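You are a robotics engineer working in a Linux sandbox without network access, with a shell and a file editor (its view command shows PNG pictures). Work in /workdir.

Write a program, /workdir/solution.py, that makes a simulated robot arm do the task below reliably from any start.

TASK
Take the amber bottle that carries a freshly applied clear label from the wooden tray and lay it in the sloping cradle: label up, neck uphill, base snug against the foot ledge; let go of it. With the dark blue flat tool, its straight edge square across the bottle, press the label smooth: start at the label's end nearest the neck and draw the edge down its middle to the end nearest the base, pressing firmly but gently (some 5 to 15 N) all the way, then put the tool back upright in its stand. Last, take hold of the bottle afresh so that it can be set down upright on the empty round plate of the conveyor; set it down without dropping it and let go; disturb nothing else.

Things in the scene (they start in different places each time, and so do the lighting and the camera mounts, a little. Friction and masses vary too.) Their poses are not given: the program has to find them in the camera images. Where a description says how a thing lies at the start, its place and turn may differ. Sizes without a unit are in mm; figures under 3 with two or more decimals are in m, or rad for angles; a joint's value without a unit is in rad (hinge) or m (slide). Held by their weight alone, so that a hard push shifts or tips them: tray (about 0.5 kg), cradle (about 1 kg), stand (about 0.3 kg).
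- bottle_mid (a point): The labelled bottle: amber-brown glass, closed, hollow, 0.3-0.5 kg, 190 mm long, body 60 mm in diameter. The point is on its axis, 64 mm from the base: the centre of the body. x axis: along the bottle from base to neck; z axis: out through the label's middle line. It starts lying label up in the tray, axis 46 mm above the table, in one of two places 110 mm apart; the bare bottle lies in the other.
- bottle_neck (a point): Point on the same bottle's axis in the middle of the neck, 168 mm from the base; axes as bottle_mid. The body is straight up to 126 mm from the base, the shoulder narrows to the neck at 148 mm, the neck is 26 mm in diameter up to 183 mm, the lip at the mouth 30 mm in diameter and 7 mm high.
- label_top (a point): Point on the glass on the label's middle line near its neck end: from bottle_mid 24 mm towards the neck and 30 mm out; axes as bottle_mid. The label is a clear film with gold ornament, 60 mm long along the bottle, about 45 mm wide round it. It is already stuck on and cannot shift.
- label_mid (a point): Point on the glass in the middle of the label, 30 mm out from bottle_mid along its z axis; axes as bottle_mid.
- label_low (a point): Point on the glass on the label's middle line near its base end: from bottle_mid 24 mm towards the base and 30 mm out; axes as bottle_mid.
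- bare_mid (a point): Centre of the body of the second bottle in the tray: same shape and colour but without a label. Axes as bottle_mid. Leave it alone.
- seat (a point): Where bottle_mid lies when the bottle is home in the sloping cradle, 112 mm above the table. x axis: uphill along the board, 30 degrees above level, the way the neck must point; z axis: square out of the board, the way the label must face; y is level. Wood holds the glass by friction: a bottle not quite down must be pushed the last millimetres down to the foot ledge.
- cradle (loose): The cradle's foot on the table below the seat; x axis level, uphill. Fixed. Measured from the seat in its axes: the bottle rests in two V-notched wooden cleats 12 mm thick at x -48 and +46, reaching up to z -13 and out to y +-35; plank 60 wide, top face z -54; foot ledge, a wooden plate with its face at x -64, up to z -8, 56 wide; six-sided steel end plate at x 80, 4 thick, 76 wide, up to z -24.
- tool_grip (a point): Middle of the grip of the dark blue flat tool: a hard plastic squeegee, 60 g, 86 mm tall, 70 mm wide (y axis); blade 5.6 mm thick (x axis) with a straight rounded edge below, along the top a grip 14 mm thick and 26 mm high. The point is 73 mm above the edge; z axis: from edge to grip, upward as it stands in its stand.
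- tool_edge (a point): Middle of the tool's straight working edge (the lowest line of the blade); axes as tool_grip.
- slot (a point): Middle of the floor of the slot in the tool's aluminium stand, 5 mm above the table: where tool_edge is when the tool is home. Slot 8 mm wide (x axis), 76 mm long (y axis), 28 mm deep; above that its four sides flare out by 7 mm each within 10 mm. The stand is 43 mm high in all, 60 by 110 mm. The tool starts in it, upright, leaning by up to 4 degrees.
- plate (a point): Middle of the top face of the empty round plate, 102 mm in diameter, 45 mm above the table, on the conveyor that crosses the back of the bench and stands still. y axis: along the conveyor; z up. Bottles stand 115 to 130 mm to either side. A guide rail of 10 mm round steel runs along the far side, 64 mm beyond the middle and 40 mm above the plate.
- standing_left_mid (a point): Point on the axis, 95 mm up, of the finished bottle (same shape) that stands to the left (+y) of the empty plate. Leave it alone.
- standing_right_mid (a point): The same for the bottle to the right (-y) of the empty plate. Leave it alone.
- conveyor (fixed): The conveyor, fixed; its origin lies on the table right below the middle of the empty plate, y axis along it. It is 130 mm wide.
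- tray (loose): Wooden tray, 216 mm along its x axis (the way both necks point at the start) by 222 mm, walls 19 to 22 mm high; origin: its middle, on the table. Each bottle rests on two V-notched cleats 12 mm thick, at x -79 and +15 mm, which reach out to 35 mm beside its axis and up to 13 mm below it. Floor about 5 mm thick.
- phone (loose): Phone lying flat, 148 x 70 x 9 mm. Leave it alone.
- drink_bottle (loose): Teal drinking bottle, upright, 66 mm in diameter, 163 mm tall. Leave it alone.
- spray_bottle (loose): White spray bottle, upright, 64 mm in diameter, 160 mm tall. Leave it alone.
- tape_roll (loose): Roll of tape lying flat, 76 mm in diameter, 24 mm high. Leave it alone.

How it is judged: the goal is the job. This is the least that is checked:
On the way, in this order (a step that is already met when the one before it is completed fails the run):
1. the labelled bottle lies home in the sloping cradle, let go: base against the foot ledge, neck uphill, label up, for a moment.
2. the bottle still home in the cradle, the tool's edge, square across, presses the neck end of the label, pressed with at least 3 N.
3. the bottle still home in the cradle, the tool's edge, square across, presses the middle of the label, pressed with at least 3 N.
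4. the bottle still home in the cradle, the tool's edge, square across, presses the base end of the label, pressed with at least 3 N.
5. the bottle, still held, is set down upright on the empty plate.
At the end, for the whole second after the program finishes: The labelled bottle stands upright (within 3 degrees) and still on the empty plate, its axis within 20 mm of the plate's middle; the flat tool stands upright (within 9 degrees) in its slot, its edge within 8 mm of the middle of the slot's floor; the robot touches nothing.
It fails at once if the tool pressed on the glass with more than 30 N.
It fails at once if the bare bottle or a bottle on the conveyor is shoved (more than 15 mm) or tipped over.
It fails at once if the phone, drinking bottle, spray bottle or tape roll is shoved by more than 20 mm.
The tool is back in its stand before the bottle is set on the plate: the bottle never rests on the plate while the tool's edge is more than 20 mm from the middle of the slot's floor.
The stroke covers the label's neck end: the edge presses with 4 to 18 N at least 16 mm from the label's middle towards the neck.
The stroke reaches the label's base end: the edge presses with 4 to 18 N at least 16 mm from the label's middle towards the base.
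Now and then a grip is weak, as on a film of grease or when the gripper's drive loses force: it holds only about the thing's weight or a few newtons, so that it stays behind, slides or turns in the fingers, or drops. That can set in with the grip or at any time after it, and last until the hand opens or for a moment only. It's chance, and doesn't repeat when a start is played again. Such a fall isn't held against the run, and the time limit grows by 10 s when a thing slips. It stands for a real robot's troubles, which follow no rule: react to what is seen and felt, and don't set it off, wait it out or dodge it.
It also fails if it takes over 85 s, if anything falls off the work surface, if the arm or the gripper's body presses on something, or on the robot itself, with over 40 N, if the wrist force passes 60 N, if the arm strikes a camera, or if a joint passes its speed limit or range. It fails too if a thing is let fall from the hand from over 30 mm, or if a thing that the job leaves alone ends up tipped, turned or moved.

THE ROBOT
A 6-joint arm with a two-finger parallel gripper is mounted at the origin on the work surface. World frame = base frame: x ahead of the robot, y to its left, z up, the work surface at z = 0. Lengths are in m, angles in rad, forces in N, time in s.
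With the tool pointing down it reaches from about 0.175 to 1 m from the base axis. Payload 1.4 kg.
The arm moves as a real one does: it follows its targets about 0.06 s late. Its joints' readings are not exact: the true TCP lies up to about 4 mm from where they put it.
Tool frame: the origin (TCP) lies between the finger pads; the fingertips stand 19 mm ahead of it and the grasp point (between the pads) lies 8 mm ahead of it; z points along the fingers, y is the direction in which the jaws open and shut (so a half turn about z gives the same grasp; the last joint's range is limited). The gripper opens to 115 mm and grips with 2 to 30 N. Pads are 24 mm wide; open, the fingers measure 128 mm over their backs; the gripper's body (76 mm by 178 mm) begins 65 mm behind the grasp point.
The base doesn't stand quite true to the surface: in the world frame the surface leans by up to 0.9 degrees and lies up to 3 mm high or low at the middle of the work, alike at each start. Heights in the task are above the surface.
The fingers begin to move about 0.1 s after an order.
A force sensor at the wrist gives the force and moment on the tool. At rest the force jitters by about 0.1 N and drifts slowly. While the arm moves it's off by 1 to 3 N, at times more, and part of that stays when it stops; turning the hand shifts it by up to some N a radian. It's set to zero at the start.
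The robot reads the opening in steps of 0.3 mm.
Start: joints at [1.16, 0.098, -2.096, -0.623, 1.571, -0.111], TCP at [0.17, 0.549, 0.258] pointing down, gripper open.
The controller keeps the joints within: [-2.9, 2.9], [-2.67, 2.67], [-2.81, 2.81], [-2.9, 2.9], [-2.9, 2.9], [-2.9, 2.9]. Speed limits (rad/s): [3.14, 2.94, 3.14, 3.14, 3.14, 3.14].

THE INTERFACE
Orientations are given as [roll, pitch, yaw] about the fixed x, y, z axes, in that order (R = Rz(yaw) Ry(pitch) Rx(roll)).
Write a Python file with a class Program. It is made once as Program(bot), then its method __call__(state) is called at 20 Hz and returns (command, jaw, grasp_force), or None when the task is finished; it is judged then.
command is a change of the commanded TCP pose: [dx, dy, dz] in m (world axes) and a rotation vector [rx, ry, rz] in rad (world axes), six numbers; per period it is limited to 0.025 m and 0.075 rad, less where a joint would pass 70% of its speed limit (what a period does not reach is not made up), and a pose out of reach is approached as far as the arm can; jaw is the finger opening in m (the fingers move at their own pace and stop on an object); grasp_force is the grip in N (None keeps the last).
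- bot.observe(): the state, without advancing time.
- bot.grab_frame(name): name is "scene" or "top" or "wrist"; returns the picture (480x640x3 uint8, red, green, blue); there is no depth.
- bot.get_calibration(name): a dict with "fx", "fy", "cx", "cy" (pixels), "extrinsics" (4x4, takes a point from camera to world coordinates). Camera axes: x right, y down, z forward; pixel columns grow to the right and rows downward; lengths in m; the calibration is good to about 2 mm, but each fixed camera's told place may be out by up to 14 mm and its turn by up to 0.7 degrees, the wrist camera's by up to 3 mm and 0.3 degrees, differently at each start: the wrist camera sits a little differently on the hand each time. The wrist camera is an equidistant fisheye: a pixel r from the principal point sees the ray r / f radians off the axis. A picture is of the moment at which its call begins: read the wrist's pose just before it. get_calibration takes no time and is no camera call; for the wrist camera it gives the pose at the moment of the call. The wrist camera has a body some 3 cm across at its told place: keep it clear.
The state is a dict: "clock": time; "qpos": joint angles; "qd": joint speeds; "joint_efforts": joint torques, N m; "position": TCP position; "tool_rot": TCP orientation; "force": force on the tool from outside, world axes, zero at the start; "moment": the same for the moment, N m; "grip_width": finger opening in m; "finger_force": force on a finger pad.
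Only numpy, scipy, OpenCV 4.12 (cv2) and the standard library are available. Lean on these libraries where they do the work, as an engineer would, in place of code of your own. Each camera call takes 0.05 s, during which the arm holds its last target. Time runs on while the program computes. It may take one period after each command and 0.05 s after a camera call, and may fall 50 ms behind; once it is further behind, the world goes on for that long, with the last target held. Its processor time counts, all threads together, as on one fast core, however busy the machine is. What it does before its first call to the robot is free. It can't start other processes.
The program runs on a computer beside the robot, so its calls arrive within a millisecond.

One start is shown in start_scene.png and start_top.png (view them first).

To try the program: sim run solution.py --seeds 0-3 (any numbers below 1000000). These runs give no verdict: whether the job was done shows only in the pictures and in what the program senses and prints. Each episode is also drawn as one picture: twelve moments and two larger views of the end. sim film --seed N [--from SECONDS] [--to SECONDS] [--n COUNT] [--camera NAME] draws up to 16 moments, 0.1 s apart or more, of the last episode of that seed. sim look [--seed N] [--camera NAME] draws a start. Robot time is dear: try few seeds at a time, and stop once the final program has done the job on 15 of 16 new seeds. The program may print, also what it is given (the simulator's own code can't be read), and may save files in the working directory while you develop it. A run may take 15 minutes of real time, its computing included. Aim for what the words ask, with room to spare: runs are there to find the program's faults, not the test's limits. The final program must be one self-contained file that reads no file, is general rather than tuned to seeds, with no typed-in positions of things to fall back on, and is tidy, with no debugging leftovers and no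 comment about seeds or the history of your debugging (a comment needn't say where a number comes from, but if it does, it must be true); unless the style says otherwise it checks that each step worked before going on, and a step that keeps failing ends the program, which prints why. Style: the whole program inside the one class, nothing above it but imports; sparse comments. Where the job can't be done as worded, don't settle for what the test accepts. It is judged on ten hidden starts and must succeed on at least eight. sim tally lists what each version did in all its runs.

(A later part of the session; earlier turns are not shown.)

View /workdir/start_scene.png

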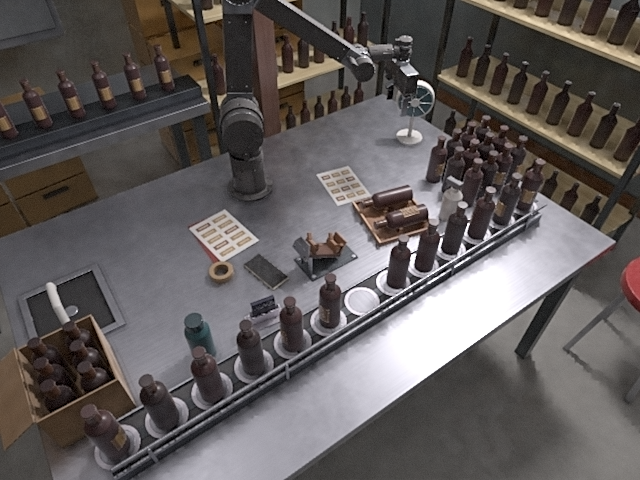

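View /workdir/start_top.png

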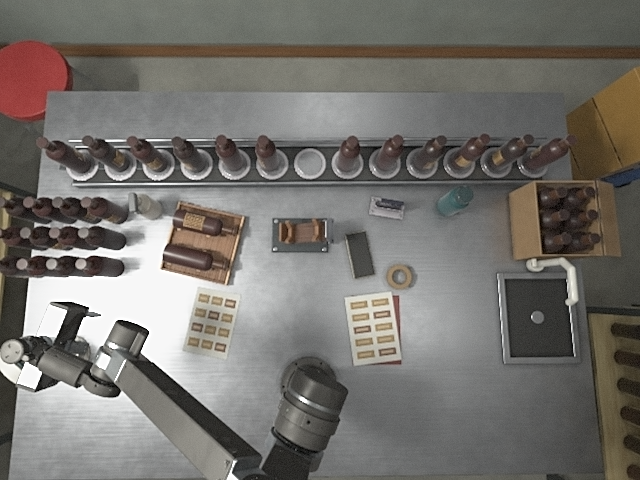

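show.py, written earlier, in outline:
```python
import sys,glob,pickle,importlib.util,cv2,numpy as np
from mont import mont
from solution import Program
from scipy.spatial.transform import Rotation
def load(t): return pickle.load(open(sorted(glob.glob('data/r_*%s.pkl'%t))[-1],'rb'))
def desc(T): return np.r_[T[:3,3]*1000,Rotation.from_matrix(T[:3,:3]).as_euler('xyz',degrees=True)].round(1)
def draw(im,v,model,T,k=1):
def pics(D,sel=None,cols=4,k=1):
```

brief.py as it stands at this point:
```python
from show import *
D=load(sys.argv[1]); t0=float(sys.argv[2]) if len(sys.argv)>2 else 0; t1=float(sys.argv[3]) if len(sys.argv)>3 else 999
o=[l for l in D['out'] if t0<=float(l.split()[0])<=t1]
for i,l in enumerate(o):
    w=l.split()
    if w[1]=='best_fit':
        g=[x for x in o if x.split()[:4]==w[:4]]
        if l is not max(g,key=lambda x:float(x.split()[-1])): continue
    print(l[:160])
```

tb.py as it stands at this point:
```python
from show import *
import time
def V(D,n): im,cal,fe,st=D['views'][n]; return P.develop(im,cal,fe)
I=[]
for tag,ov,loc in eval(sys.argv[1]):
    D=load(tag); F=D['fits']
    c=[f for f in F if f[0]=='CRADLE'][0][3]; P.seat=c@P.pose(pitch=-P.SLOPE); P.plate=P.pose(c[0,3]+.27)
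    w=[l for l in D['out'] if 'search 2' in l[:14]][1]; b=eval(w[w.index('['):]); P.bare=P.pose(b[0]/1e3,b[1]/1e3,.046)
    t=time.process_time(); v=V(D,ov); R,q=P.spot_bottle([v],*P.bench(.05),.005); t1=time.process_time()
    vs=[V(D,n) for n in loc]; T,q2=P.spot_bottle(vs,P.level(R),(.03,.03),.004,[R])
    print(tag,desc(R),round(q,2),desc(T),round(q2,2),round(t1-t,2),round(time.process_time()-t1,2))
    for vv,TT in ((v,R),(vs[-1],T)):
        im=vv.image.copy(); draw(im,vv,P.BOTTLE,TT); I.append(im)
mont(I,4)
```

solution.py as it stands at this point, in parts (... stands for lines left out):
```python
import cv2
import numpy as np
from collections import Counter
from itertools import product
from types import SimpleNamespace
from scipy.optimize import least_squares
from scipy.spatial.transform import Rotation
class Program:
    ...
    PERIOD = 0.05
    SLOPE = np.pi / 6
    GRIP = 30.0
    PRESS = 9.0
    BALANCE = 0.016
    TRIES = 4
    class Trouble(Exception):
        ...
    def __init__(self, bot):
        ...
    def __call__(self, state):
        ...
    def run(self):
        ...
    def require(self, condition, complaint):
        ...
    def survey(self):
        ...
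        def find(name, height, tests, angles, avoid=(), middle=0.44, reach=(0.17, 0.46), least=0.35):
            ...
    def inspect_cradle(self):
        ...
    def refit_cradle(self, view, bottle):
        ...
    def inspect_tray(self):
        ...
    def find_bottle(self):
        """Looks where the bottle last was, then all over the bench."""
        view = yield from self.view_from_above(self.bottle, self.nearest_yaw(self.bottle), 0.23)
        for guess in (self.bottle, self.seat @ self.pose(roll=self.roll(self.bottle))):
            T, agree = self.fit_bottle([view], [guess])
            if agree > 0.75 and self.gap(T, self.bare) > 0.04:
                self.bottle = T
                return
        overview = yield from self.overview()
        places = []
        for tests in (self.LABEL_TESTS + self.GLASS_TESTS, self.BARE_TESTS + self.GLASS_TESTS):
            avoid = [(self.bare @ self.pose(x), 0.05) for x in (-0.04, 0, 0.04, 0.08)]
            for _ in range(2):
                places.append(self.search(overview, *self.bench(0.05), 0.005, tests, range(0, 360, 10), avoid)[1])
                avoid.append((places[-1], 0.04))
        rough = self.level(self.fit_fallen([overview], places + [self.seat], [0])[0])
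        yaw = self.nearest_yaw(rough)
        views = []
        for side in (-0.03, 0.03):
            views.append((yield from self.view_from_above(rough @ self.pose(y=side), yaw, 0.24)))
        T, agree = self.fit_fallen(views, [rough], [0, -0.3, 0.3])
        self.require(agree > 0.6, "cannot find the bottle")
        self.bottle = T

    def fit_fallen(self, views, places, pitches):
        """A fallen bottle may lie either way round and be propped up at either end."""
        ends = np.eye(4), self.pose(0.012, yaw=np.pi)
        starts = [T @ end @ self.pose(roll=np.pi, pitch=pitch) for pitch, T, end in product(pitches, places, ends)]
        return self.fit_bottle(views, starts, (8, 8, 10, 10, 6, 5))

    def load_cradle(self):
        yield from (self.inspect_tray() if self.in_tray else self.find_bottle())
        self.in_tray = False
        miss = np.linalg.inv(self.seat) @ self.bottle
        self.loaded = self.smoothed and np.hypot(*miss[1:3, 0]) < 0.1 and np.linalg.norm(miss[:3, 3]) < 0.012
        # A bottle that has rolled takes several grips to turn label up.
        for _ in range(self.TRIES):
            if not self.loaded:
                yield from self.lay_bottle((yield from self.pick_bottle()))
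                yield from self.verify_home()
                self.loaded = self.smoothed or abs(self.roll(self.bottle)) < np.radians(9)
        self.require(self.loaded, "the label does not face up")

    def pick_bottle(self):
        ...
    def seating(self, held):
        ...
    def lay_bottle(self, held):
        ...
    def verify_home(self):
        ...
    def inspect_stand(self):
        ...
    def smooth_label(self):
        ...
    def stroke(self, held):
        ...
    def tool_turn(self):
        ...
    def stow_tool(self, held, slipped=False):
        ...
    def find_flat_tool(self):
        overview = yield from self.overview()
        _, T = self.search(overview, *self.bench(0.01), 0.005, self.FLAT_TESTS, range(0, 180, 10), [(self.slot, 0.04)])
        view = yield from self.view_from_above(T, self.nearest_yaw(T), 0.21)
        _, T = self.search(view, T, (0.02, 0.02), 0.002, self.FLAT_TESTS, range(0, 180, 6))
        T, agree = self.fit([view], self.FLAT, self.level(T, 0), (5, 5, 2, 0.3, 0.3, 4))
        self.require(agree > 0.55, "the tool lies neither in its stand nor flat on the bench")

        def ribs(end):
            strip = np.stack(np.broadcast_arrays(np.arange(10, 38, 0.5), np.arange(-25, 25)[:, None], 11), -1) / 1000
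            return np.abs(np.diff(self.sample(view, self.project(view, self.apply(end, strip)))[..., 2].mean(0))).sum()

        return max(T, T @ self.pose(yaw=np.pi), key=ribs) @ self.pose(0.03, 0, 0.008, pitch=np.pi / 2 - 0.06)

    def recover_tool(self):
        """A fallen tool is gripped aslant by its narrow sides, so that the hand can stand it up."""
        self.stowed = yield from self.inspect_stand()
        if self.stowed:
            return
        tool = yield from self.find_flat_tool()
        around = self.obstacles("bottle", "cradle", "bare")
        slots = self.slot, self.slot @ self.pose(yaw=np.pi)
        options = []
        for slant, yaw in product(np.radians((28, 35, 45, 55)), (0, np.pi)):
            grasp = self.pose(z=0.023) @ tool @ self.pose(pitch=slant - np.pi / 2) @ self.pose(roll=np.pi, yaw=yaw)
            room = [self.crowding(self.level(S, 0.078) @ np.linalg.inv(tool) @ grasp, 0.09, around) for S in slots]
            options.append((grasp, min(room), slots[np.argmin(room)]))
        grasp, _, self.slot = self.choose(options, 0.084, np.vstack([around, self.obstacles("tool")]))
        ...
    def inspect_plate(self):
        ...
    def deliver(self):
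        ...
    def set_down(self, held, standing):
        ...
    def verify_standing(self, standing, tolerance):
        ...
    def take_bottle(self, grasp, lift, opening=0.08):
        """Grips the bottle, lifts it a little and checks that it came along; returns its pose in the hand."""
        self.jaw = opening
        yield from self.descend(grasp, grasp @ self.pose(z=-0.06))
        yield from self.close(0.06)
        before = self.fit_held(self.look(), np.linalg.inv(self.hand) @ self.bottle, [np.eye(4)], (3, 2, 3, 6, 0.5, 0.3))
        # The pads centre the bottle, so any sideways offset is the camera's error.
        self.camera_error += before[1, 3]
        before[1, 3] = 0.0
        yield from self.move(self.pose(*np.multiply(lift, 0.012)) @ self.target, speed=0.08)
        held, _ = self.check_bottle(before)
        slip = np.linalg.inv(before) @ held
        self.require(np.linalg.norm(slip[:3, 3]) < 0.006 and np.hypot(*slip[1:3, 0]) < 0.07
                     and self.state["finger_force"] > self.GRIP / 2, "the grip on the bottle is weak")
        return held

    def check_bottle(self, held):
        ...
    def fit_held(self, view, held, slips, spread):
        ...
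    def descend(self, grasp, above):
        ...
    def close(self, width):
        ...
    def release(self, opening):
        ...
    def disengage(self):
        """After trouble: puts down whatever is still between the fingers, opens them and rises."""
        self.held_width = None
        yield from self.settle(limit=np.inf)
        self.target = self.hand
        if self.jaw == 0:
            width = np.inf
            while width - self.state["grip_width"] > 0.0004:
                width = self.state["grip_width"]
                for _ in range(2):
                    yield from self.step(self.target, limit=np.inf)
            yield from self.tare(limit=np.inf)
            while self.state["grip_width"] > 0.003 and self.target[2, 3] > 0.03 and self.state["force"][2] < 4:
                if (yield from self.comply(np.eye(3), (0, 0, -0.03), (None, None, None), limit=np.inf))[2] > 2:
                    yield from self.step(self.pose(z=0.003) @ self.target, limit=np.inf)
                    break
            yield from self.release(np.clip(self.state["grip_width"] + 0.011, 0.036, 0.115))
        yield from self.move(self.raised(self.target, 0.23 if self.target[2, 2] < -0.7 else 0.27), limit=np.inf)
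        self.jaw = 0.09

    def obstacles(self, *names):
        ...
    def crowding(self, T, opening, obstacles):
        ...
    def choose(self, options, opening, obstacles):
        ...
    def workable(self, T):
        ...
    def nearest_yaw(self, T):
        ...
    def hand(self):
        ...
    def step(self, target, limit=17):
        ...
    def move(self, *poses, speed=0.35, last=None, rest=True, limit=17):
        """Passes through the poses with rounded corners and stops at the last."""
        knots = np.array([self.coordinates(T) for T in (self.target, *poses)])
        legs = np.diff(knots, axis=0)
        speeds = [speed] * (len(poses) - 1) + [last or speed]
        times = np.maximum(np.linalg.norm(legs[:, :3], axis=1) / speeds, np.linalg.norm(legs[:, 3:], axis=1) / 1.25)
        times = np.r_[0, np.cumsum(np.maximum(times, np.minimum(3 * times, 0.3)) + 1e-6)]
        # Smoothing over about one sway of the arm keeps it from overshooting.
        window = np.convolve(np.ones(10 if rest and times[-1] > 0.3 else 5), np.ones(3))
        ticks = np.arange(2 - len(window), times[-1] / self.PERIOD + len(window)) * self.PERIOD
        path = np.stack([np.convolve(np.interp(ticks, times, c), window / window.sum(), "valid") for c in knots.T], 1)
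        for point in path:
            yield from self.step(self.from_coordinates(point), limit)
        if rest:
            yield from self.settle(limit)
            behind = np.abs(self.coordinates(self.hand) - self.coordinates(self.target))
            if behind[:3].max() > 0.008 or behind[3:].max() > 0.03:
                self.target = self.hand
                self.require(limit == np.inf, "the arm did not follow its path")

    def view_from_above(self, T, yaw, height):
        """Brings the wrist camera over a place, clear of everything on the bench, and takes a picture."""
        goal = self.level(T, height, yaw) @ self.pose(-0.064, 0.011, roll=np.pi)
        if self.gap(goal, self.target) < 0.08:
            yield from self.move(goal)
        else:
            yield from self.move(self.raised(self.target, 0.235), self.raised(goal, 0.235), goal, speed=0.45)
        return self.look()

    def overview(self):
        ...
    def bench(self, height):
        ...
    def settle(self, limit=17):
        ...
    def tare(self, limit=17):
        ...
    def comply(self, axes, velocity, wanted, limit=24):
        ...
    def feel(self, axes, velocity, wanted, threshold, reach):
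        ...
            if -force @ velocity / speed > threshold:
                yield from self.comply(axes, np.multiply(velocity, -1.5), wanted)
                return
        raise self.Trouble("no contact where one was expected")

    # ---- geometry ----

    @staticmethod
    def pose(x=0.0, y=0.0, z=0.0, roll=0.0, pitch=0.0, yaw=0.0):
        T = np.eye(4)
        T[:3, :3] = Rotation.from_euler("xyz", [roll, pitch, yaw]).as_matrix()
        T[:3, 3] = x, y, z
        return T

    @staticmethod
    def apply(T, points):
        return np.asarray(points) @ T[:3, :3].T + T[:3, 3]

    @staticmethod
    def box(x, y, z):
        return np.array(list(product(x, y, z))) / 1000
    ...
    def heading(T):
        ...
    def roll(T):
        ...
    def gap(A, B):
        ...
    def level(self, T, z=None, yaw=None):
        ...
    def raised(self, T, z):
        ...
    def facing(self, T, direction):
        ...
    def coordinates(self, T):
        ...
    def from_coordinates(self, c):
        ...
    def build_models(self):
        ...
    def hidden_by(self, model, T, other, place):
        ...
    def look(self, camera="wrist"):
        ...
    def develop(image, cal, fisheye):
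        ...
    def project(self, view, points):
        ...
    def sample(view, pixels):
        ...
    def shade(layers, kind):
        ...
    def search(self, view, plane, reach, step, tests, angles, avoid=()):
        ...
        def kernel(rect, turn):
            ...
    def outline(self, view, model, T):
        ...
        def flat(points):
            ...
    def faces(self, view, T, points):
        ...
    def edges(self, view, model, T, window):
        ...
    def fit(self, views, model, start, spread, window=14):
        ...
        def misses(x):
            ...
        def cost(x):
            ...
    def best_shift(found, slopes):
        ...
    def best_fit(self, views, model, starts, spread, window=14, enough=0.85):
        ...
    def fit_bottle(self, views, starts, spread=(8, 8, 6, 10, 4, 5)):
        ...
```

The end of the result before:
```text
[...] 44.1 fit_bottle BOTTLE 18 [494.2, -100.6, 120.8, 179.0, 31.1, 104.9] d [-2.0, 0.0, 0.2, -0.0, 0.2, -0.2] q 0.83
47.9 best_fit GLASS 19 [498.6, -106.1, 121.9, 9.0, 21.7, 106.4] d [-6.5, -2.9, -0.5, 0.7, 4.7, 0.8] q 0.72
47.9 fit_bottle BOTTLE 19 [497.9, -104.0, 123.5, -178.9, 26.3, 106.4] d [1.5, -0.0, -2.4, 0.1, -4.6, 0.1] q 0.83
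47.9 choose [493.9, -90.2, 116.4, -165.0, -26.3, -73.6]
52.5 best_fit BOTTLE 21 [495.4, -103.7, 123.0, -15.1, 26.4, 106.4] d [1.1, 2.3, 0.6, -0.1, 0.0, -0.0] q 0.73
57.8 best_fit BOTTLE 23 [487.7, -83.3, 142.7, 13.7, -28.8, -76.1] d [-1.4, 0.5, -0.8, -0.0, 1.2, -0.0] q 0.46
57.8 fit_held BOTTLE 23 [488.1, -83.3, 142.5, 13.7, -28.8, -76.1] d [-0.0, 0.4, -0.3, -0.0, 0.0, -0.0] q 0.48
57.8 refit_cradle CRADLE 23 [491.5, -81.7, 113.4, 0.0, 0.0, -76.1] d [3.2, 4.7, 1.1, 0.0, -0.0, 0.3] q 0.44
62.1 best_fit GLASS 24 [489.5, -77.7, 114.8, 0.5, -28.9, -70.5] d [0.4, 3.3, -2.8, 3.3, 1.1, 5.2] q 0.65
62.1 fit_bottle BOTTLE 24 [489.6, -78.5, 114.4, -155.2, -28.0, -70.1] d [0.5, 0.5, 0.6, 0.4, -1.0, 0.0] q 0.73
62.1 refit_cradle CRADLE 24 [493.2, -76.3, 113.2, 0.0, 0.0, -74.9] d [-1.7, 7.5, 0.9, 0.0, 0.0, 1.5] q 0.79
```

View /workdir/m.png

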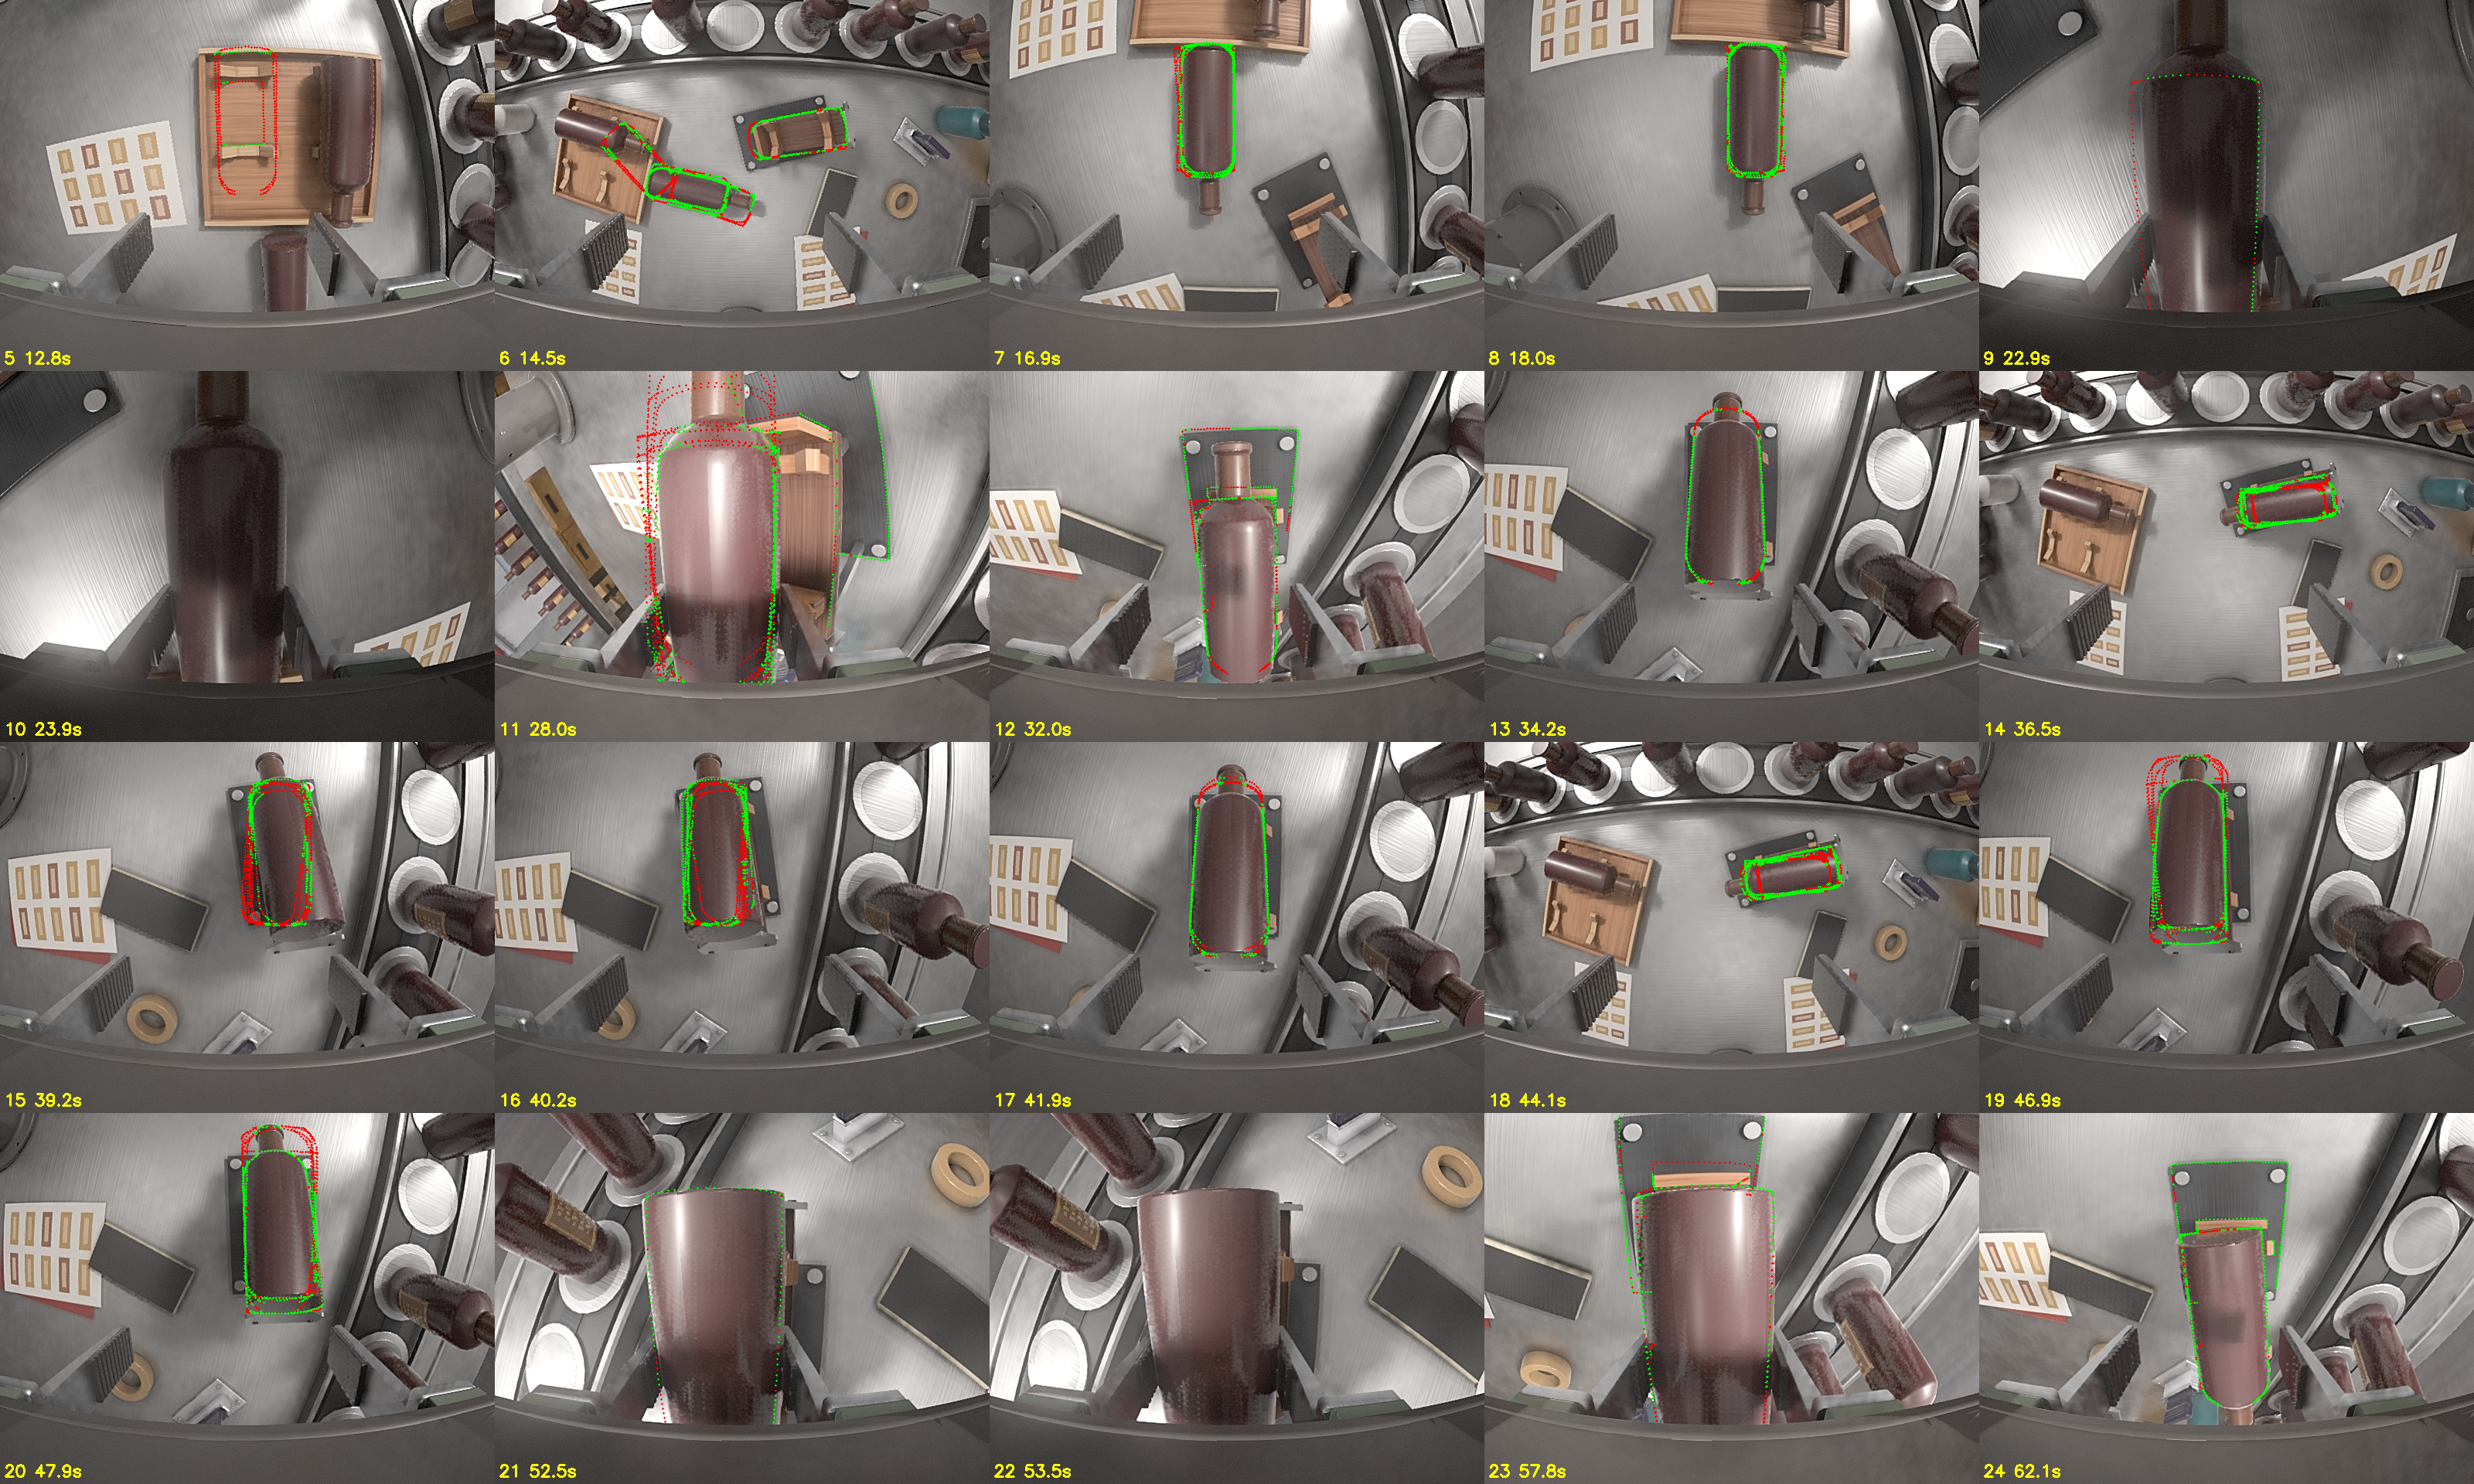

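```bash
cd /workdir && python3 - <<'E'
s=open('solution.py').read()
def rep(a,b):
    global s
    assert s.count(a)==1,(a,s.count(a)); s=s.replace(a,b)
def between(a,b,new):
    global s
    i=s.index(a); j=s.index(b,i); s=s[:i]+new+s[j:]
between("        overview = yield from self.overview()\n        places = []","    def load_cradle(self):",'''        overview = yield from self.overview()
        places = []
        for tests in (self.LABEL_TESTS + self.GLASS_TESTS, self.BARE_TESTS + self.GLASS_TESTS):
            avoid = [(self.bare @ self.pose(x), 0.05) for x in (-0.04, 0, 0.04, 0.08)]
            for _ in range(2):
                places.append(self.search(overview, *self.bench(0.05), 0.005, tests, range(0, 360, 10), avoid)[1])
                avoid.append((places[-1], 0.04))
        ends = lambda T: [T, T @ self.pose(0.012, yaw=np.pi)]
        spread = (8, 8, 10, 10, 6, 5)
        starts = [S for T in places + [self.seat] for S in ends(T)]
        rough = self.level(self.best_fit([overview], self.GLASS, starts, spread, 20)[0])
        yaw = self.nearest_yaw(rough)
        views = []
        for side in (-0.03, 0.03):
            views.append((yield from self.view_from_above(rough @ self.pose(y=side), yaw, 0.24)))
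        T, _ = self.best_fit(views, self.GLASS, ends(rough), spread, 20)

        def neck(end):
            strips = [self.patch(views[1], end, (90, 115), y, 0).mean((0, 1)) for y in ((-8, 8), (-28, -19), (19, 28))]
            return min(np.linalg.norm((strips[0] - beside) * (2, 2, 1)) for beside in strips[1:])

        T = max(ends(self.level(T)), key=neck)
        starts = [T @ self.pose(roll=np.pi, pitch=pitch) for pitch in (0, -0.25, 0.25, -0.5, 0.5)]
        T, agree = self.fit_bottle(views, starts, spread)
        self.require(agree > 0.5, "cannot find the bottle")
        self.bottle = T

''')
between("        def ribs(end):","        return max(T, T @ self.pose(yaw=np.pi), key=ribs)",'''        ribs = lambda end: np.abs(np.diff(self.patch(view, end, (10, 38), (-25, 25), 11)[..., 2].mean(0))).sum()
''')
rep('''    @staticmethod
    def shade(''','''    def patch(self, view, T, x, y, z):
        """The picture's layers on a rectangle given in mm in the frame T."""
        grid = np.stack(np.broadcast_arrays(np.arange(*x, 0.5), np.arange(*y, 0.5)[:, None], z), -1) / 1000
        return self.sample(view, self.project(view, self.apply(T, grid)))

    @staticmethod
    def shade(''')
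rep('''        yield from self.settle(limit=np.inf)
        self.target = self.hand
''','''        yield from self.settle(limit=np.inf)
''')
between("        if rest:\n            yield from self.settle(limit)","    def view_from_above",'''        if not rest:
            return
        yield from self.settle(limit)
        for _ in range(12):
            behind = np.abs(self.coordinates(self.hand) - self.coordinates(self.target))
            if behind[:3].max() < 0.0035 and behind[3:].max() < 0.02:
                return
            yield from self.step(self.target, limit)
        self.target = self.hand
        self.require(limit == np.inf, "the arm did not follow its path")

''')
rep('''        self.camera_error += before[1, 3]
''','''        if before[2, 2] < -0.5:
            self.camera_error += before[1, 3]
''')
open('solution.py','w').write(s)
E
cat > tb.py <<'E'
from show import *
import time
def V(D,n): im,cal,fe,st=D['views'][n]; return P.develop(im,cal,fe)
def g(v):
    return v
    yield
I=[]
for tag,ov in eval(sys.argv[1]):
    D=load(tag); F=D['fits']
    c=[f for f in F if f[0]=='CRADLE'][0][3]; P.seat=c@P.pose(pitch=-P.SLOPE); P.plate=P.pose(c[0,3]+.27)
    w=[l for l in D['out'] if 'search 2' in l[:14]][1]; b=eval(w[w.index('['):]); P.bare=P.pose(b[0]/1e3,b[1]/1e3,.046,yaw=np.radians(b[5]))
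    P.bottle=P.pose(.2,0,.04); it=iter([ov[0],ov[1],ov[2]] if type(ov)==tuple else [1,ov+1,ov+2]); o=ov[3] if type(ov)==tuple else ov
    P.overview=lambda: g(V(D,o)); P.view_from_above=lambda *a: g(V(D,next(it)))
    t=time.process_time()
    try: next(P.find_bottle())
    except StopIteration: pass
    except P.Trouble as e: print(e)
    print(tag,desc(P.bottle),round(time.process_time()-t,2))
    vv=V(D,ov[2] if type(ov)==tuple else ov+2); im=vv.image.copy(); draw(im,vv,P.BOTTLE,P.bottle); cv2.circle(im,tuple(np.int32(P.project(vv,P.apply(P.bottle,[.11,0,0])))),5,(255,255,0),-1); I.append(im)
mont(I,4)
E
python3 brief.py 4896 9 30; python3 tb.py "[('3437',6),('2780',(1,9,10,6)),('2780',22),('4260',21),('0136',6),('0136',14),('0136',18),('4896',6),('5179',6)]"
```

View /workdir/m.png

```text
12.7 best_fit GLASS 5 [488.9, 232.3, 62.8, 0.1, 0.4, -87.3] d [3.3, 14.5, 1.0, -0.0, 0.5, 0.3] q 0.46
12.7 fit_bottle BOTTLE 5 [494.4, 231.0, 66.2, 23.3, 1.1, -87.3] d [1.5, 6.5, 0.9, -0.8, 0.6, -0.2] q 0.37
12.7 fit_bottle BOTTLE 5 [428.6, -80.1, 113.3, 112.9, -30.0, -99.1] d [-0.0, -0.0, -0.0, -0.0, 0.0, -0.0] q 0.0
14.7 search 6 0.75 [435.0, 40.0, 50.0, 0.0, 0.0, 60.0]
14.7 search 6 0.72 [425.0, 135.0, 50.0, 0.0, 0.0, 140.0]
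14.7 search 6 0.83 [435.0, 30.0, 50.0, 0.0, 0.0, 60.0]
14.7 search 6 0.69 [415.0, -20.0, 50.0, 0.0, 0.0, 60.0]
14.7 best_fit GLASS 6 [439.7, 44.8, 45.9, -10.4, 2.0, -115.1] d [5.5, 2.3, -3.7, -0.4, 1.1, 5.2] q 0.69
14.7 fit_bottle BOTTLE 6 [439.5, 46.3, 43.4, 13.8, 0.4, -113.7] d [-1.2, -1.3, -2.3, 0.1, -1.2, 1.7] q 0.48
17.9 best_fit GLASS 7 [440.2, 39.4, 47.7, 4.8, -20.1, -106.9] d [7.0, 3.6, 2.0, 1.1, -2.3, 6.6] q 0.61
17.9 fit_bottle BOTTLE 7 [440.0, 39.9, 61.4, 12.8, -25.9, -106.1] d [4.3, 2.6, 12.7, 0.2, -5.5, 2.0] q 0.54
19.8 best_fit GLASS 9 [488.8, 232.3, 62.7, 0.2, 0.4, -87.3] d [3.3, 14.4, 0.9, -0.1, 0.5, 0.2] q 0.48
19.8 fit_bottle BOTTLE 9 [494.3, 230.9, 66.5, 23.0, 1.1, -87.4] d [1.6, 6.5, 1.2, -1.2, 0.6, -0.4] q 0.4
19.8 fit_bottle BOTTLE 9 [428.6, -80.1, 113.3, 113.0, -30.0, -99.1] d [0.0, 0.0, 0.0, 0.0, 0.0, -0.0] q 0.0
21.8 search 10 0.75 [435.0, 40.0, 50.0, 0.0, 0.0, 60.0]
21.8 search 10 0.72 [425.0, 135.0, 50.0, 0.0, 0.0, 140.0]
21.8 search 10 0.83 [435.0, 30.0, 50.0, 0.0, 0.0, 60.0]
21.8 search 10 0.68 [415.0, -20.0, 50.0, 0.0, 0.0, 60.0]
21.8 best_fit GLASS 10 [439.5, 44.6, 46.2, -11.1, 1.8, -115.1] d [5.7, 2.3, -3.5, -1.1, 0.9, 5.1] q 0.68
21.8 fit_bottle BOTTLE 10 [438.9, 45.7, 43.7, 12.5, 0.9, -113.4] d [-0.6, -1.6, -2.2, -0.5, -0.5, 1.9] q 0.53
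25.1 best_fit GLASS 11 [440.2, 39.3, 48.3, 5.6, -20.2, -106.9] d [6.4, 4.0, 2.5, 1.8, -2.5, 6.4] q 0.58
25.1 fit_bottle BOTTLE 11 [441.2, 43.2, 60.5, 13.2, -29.4, -106.3] d [0.5, 2.8, 12.5, -0.3, -8.9, 2.6] q 0.62
25.1 choose [437.3, 29.8, 68.4, 180.0, 29.4, 73.7]
27.8 best_fit BOTTLE 13 [441.2, 44.7, 61.7, 3.2, -29.5, -106.4] d [-0.7, -0.4, 1.7, 3.2, -0.1, -0.0] q 0.55
3437 [ 474.   108.8   43.6 -110.3    7.6   86. ] 1.59
2780 [ 475.6   73.7   43.     5.8    8.1 -111.2] 3.05
2780 [ 475.6   72.8   42.8    7.4    8.4 -112.5] 3.1
4260 [ 558.2  142.    31.  -176.3   -0.3 -108.5] 2.23
0136 [ 382.7  105.8   34.4 -175.7   -2.7 -103.6] 2.87
0136 [ 499.  -100.7   72.8  178.6   -2.3  107.6] 2.82
0136 [ 496.9 -100.5   71.4  179.6   -2.4  106.5] 2.92
4896 [ 441.    43.    62.7   13.3  -31.4 -106.2] 2.99
5179 [ 471.3   56.9   52.8   -7.8  -13.9 -100.8] 3.07
```

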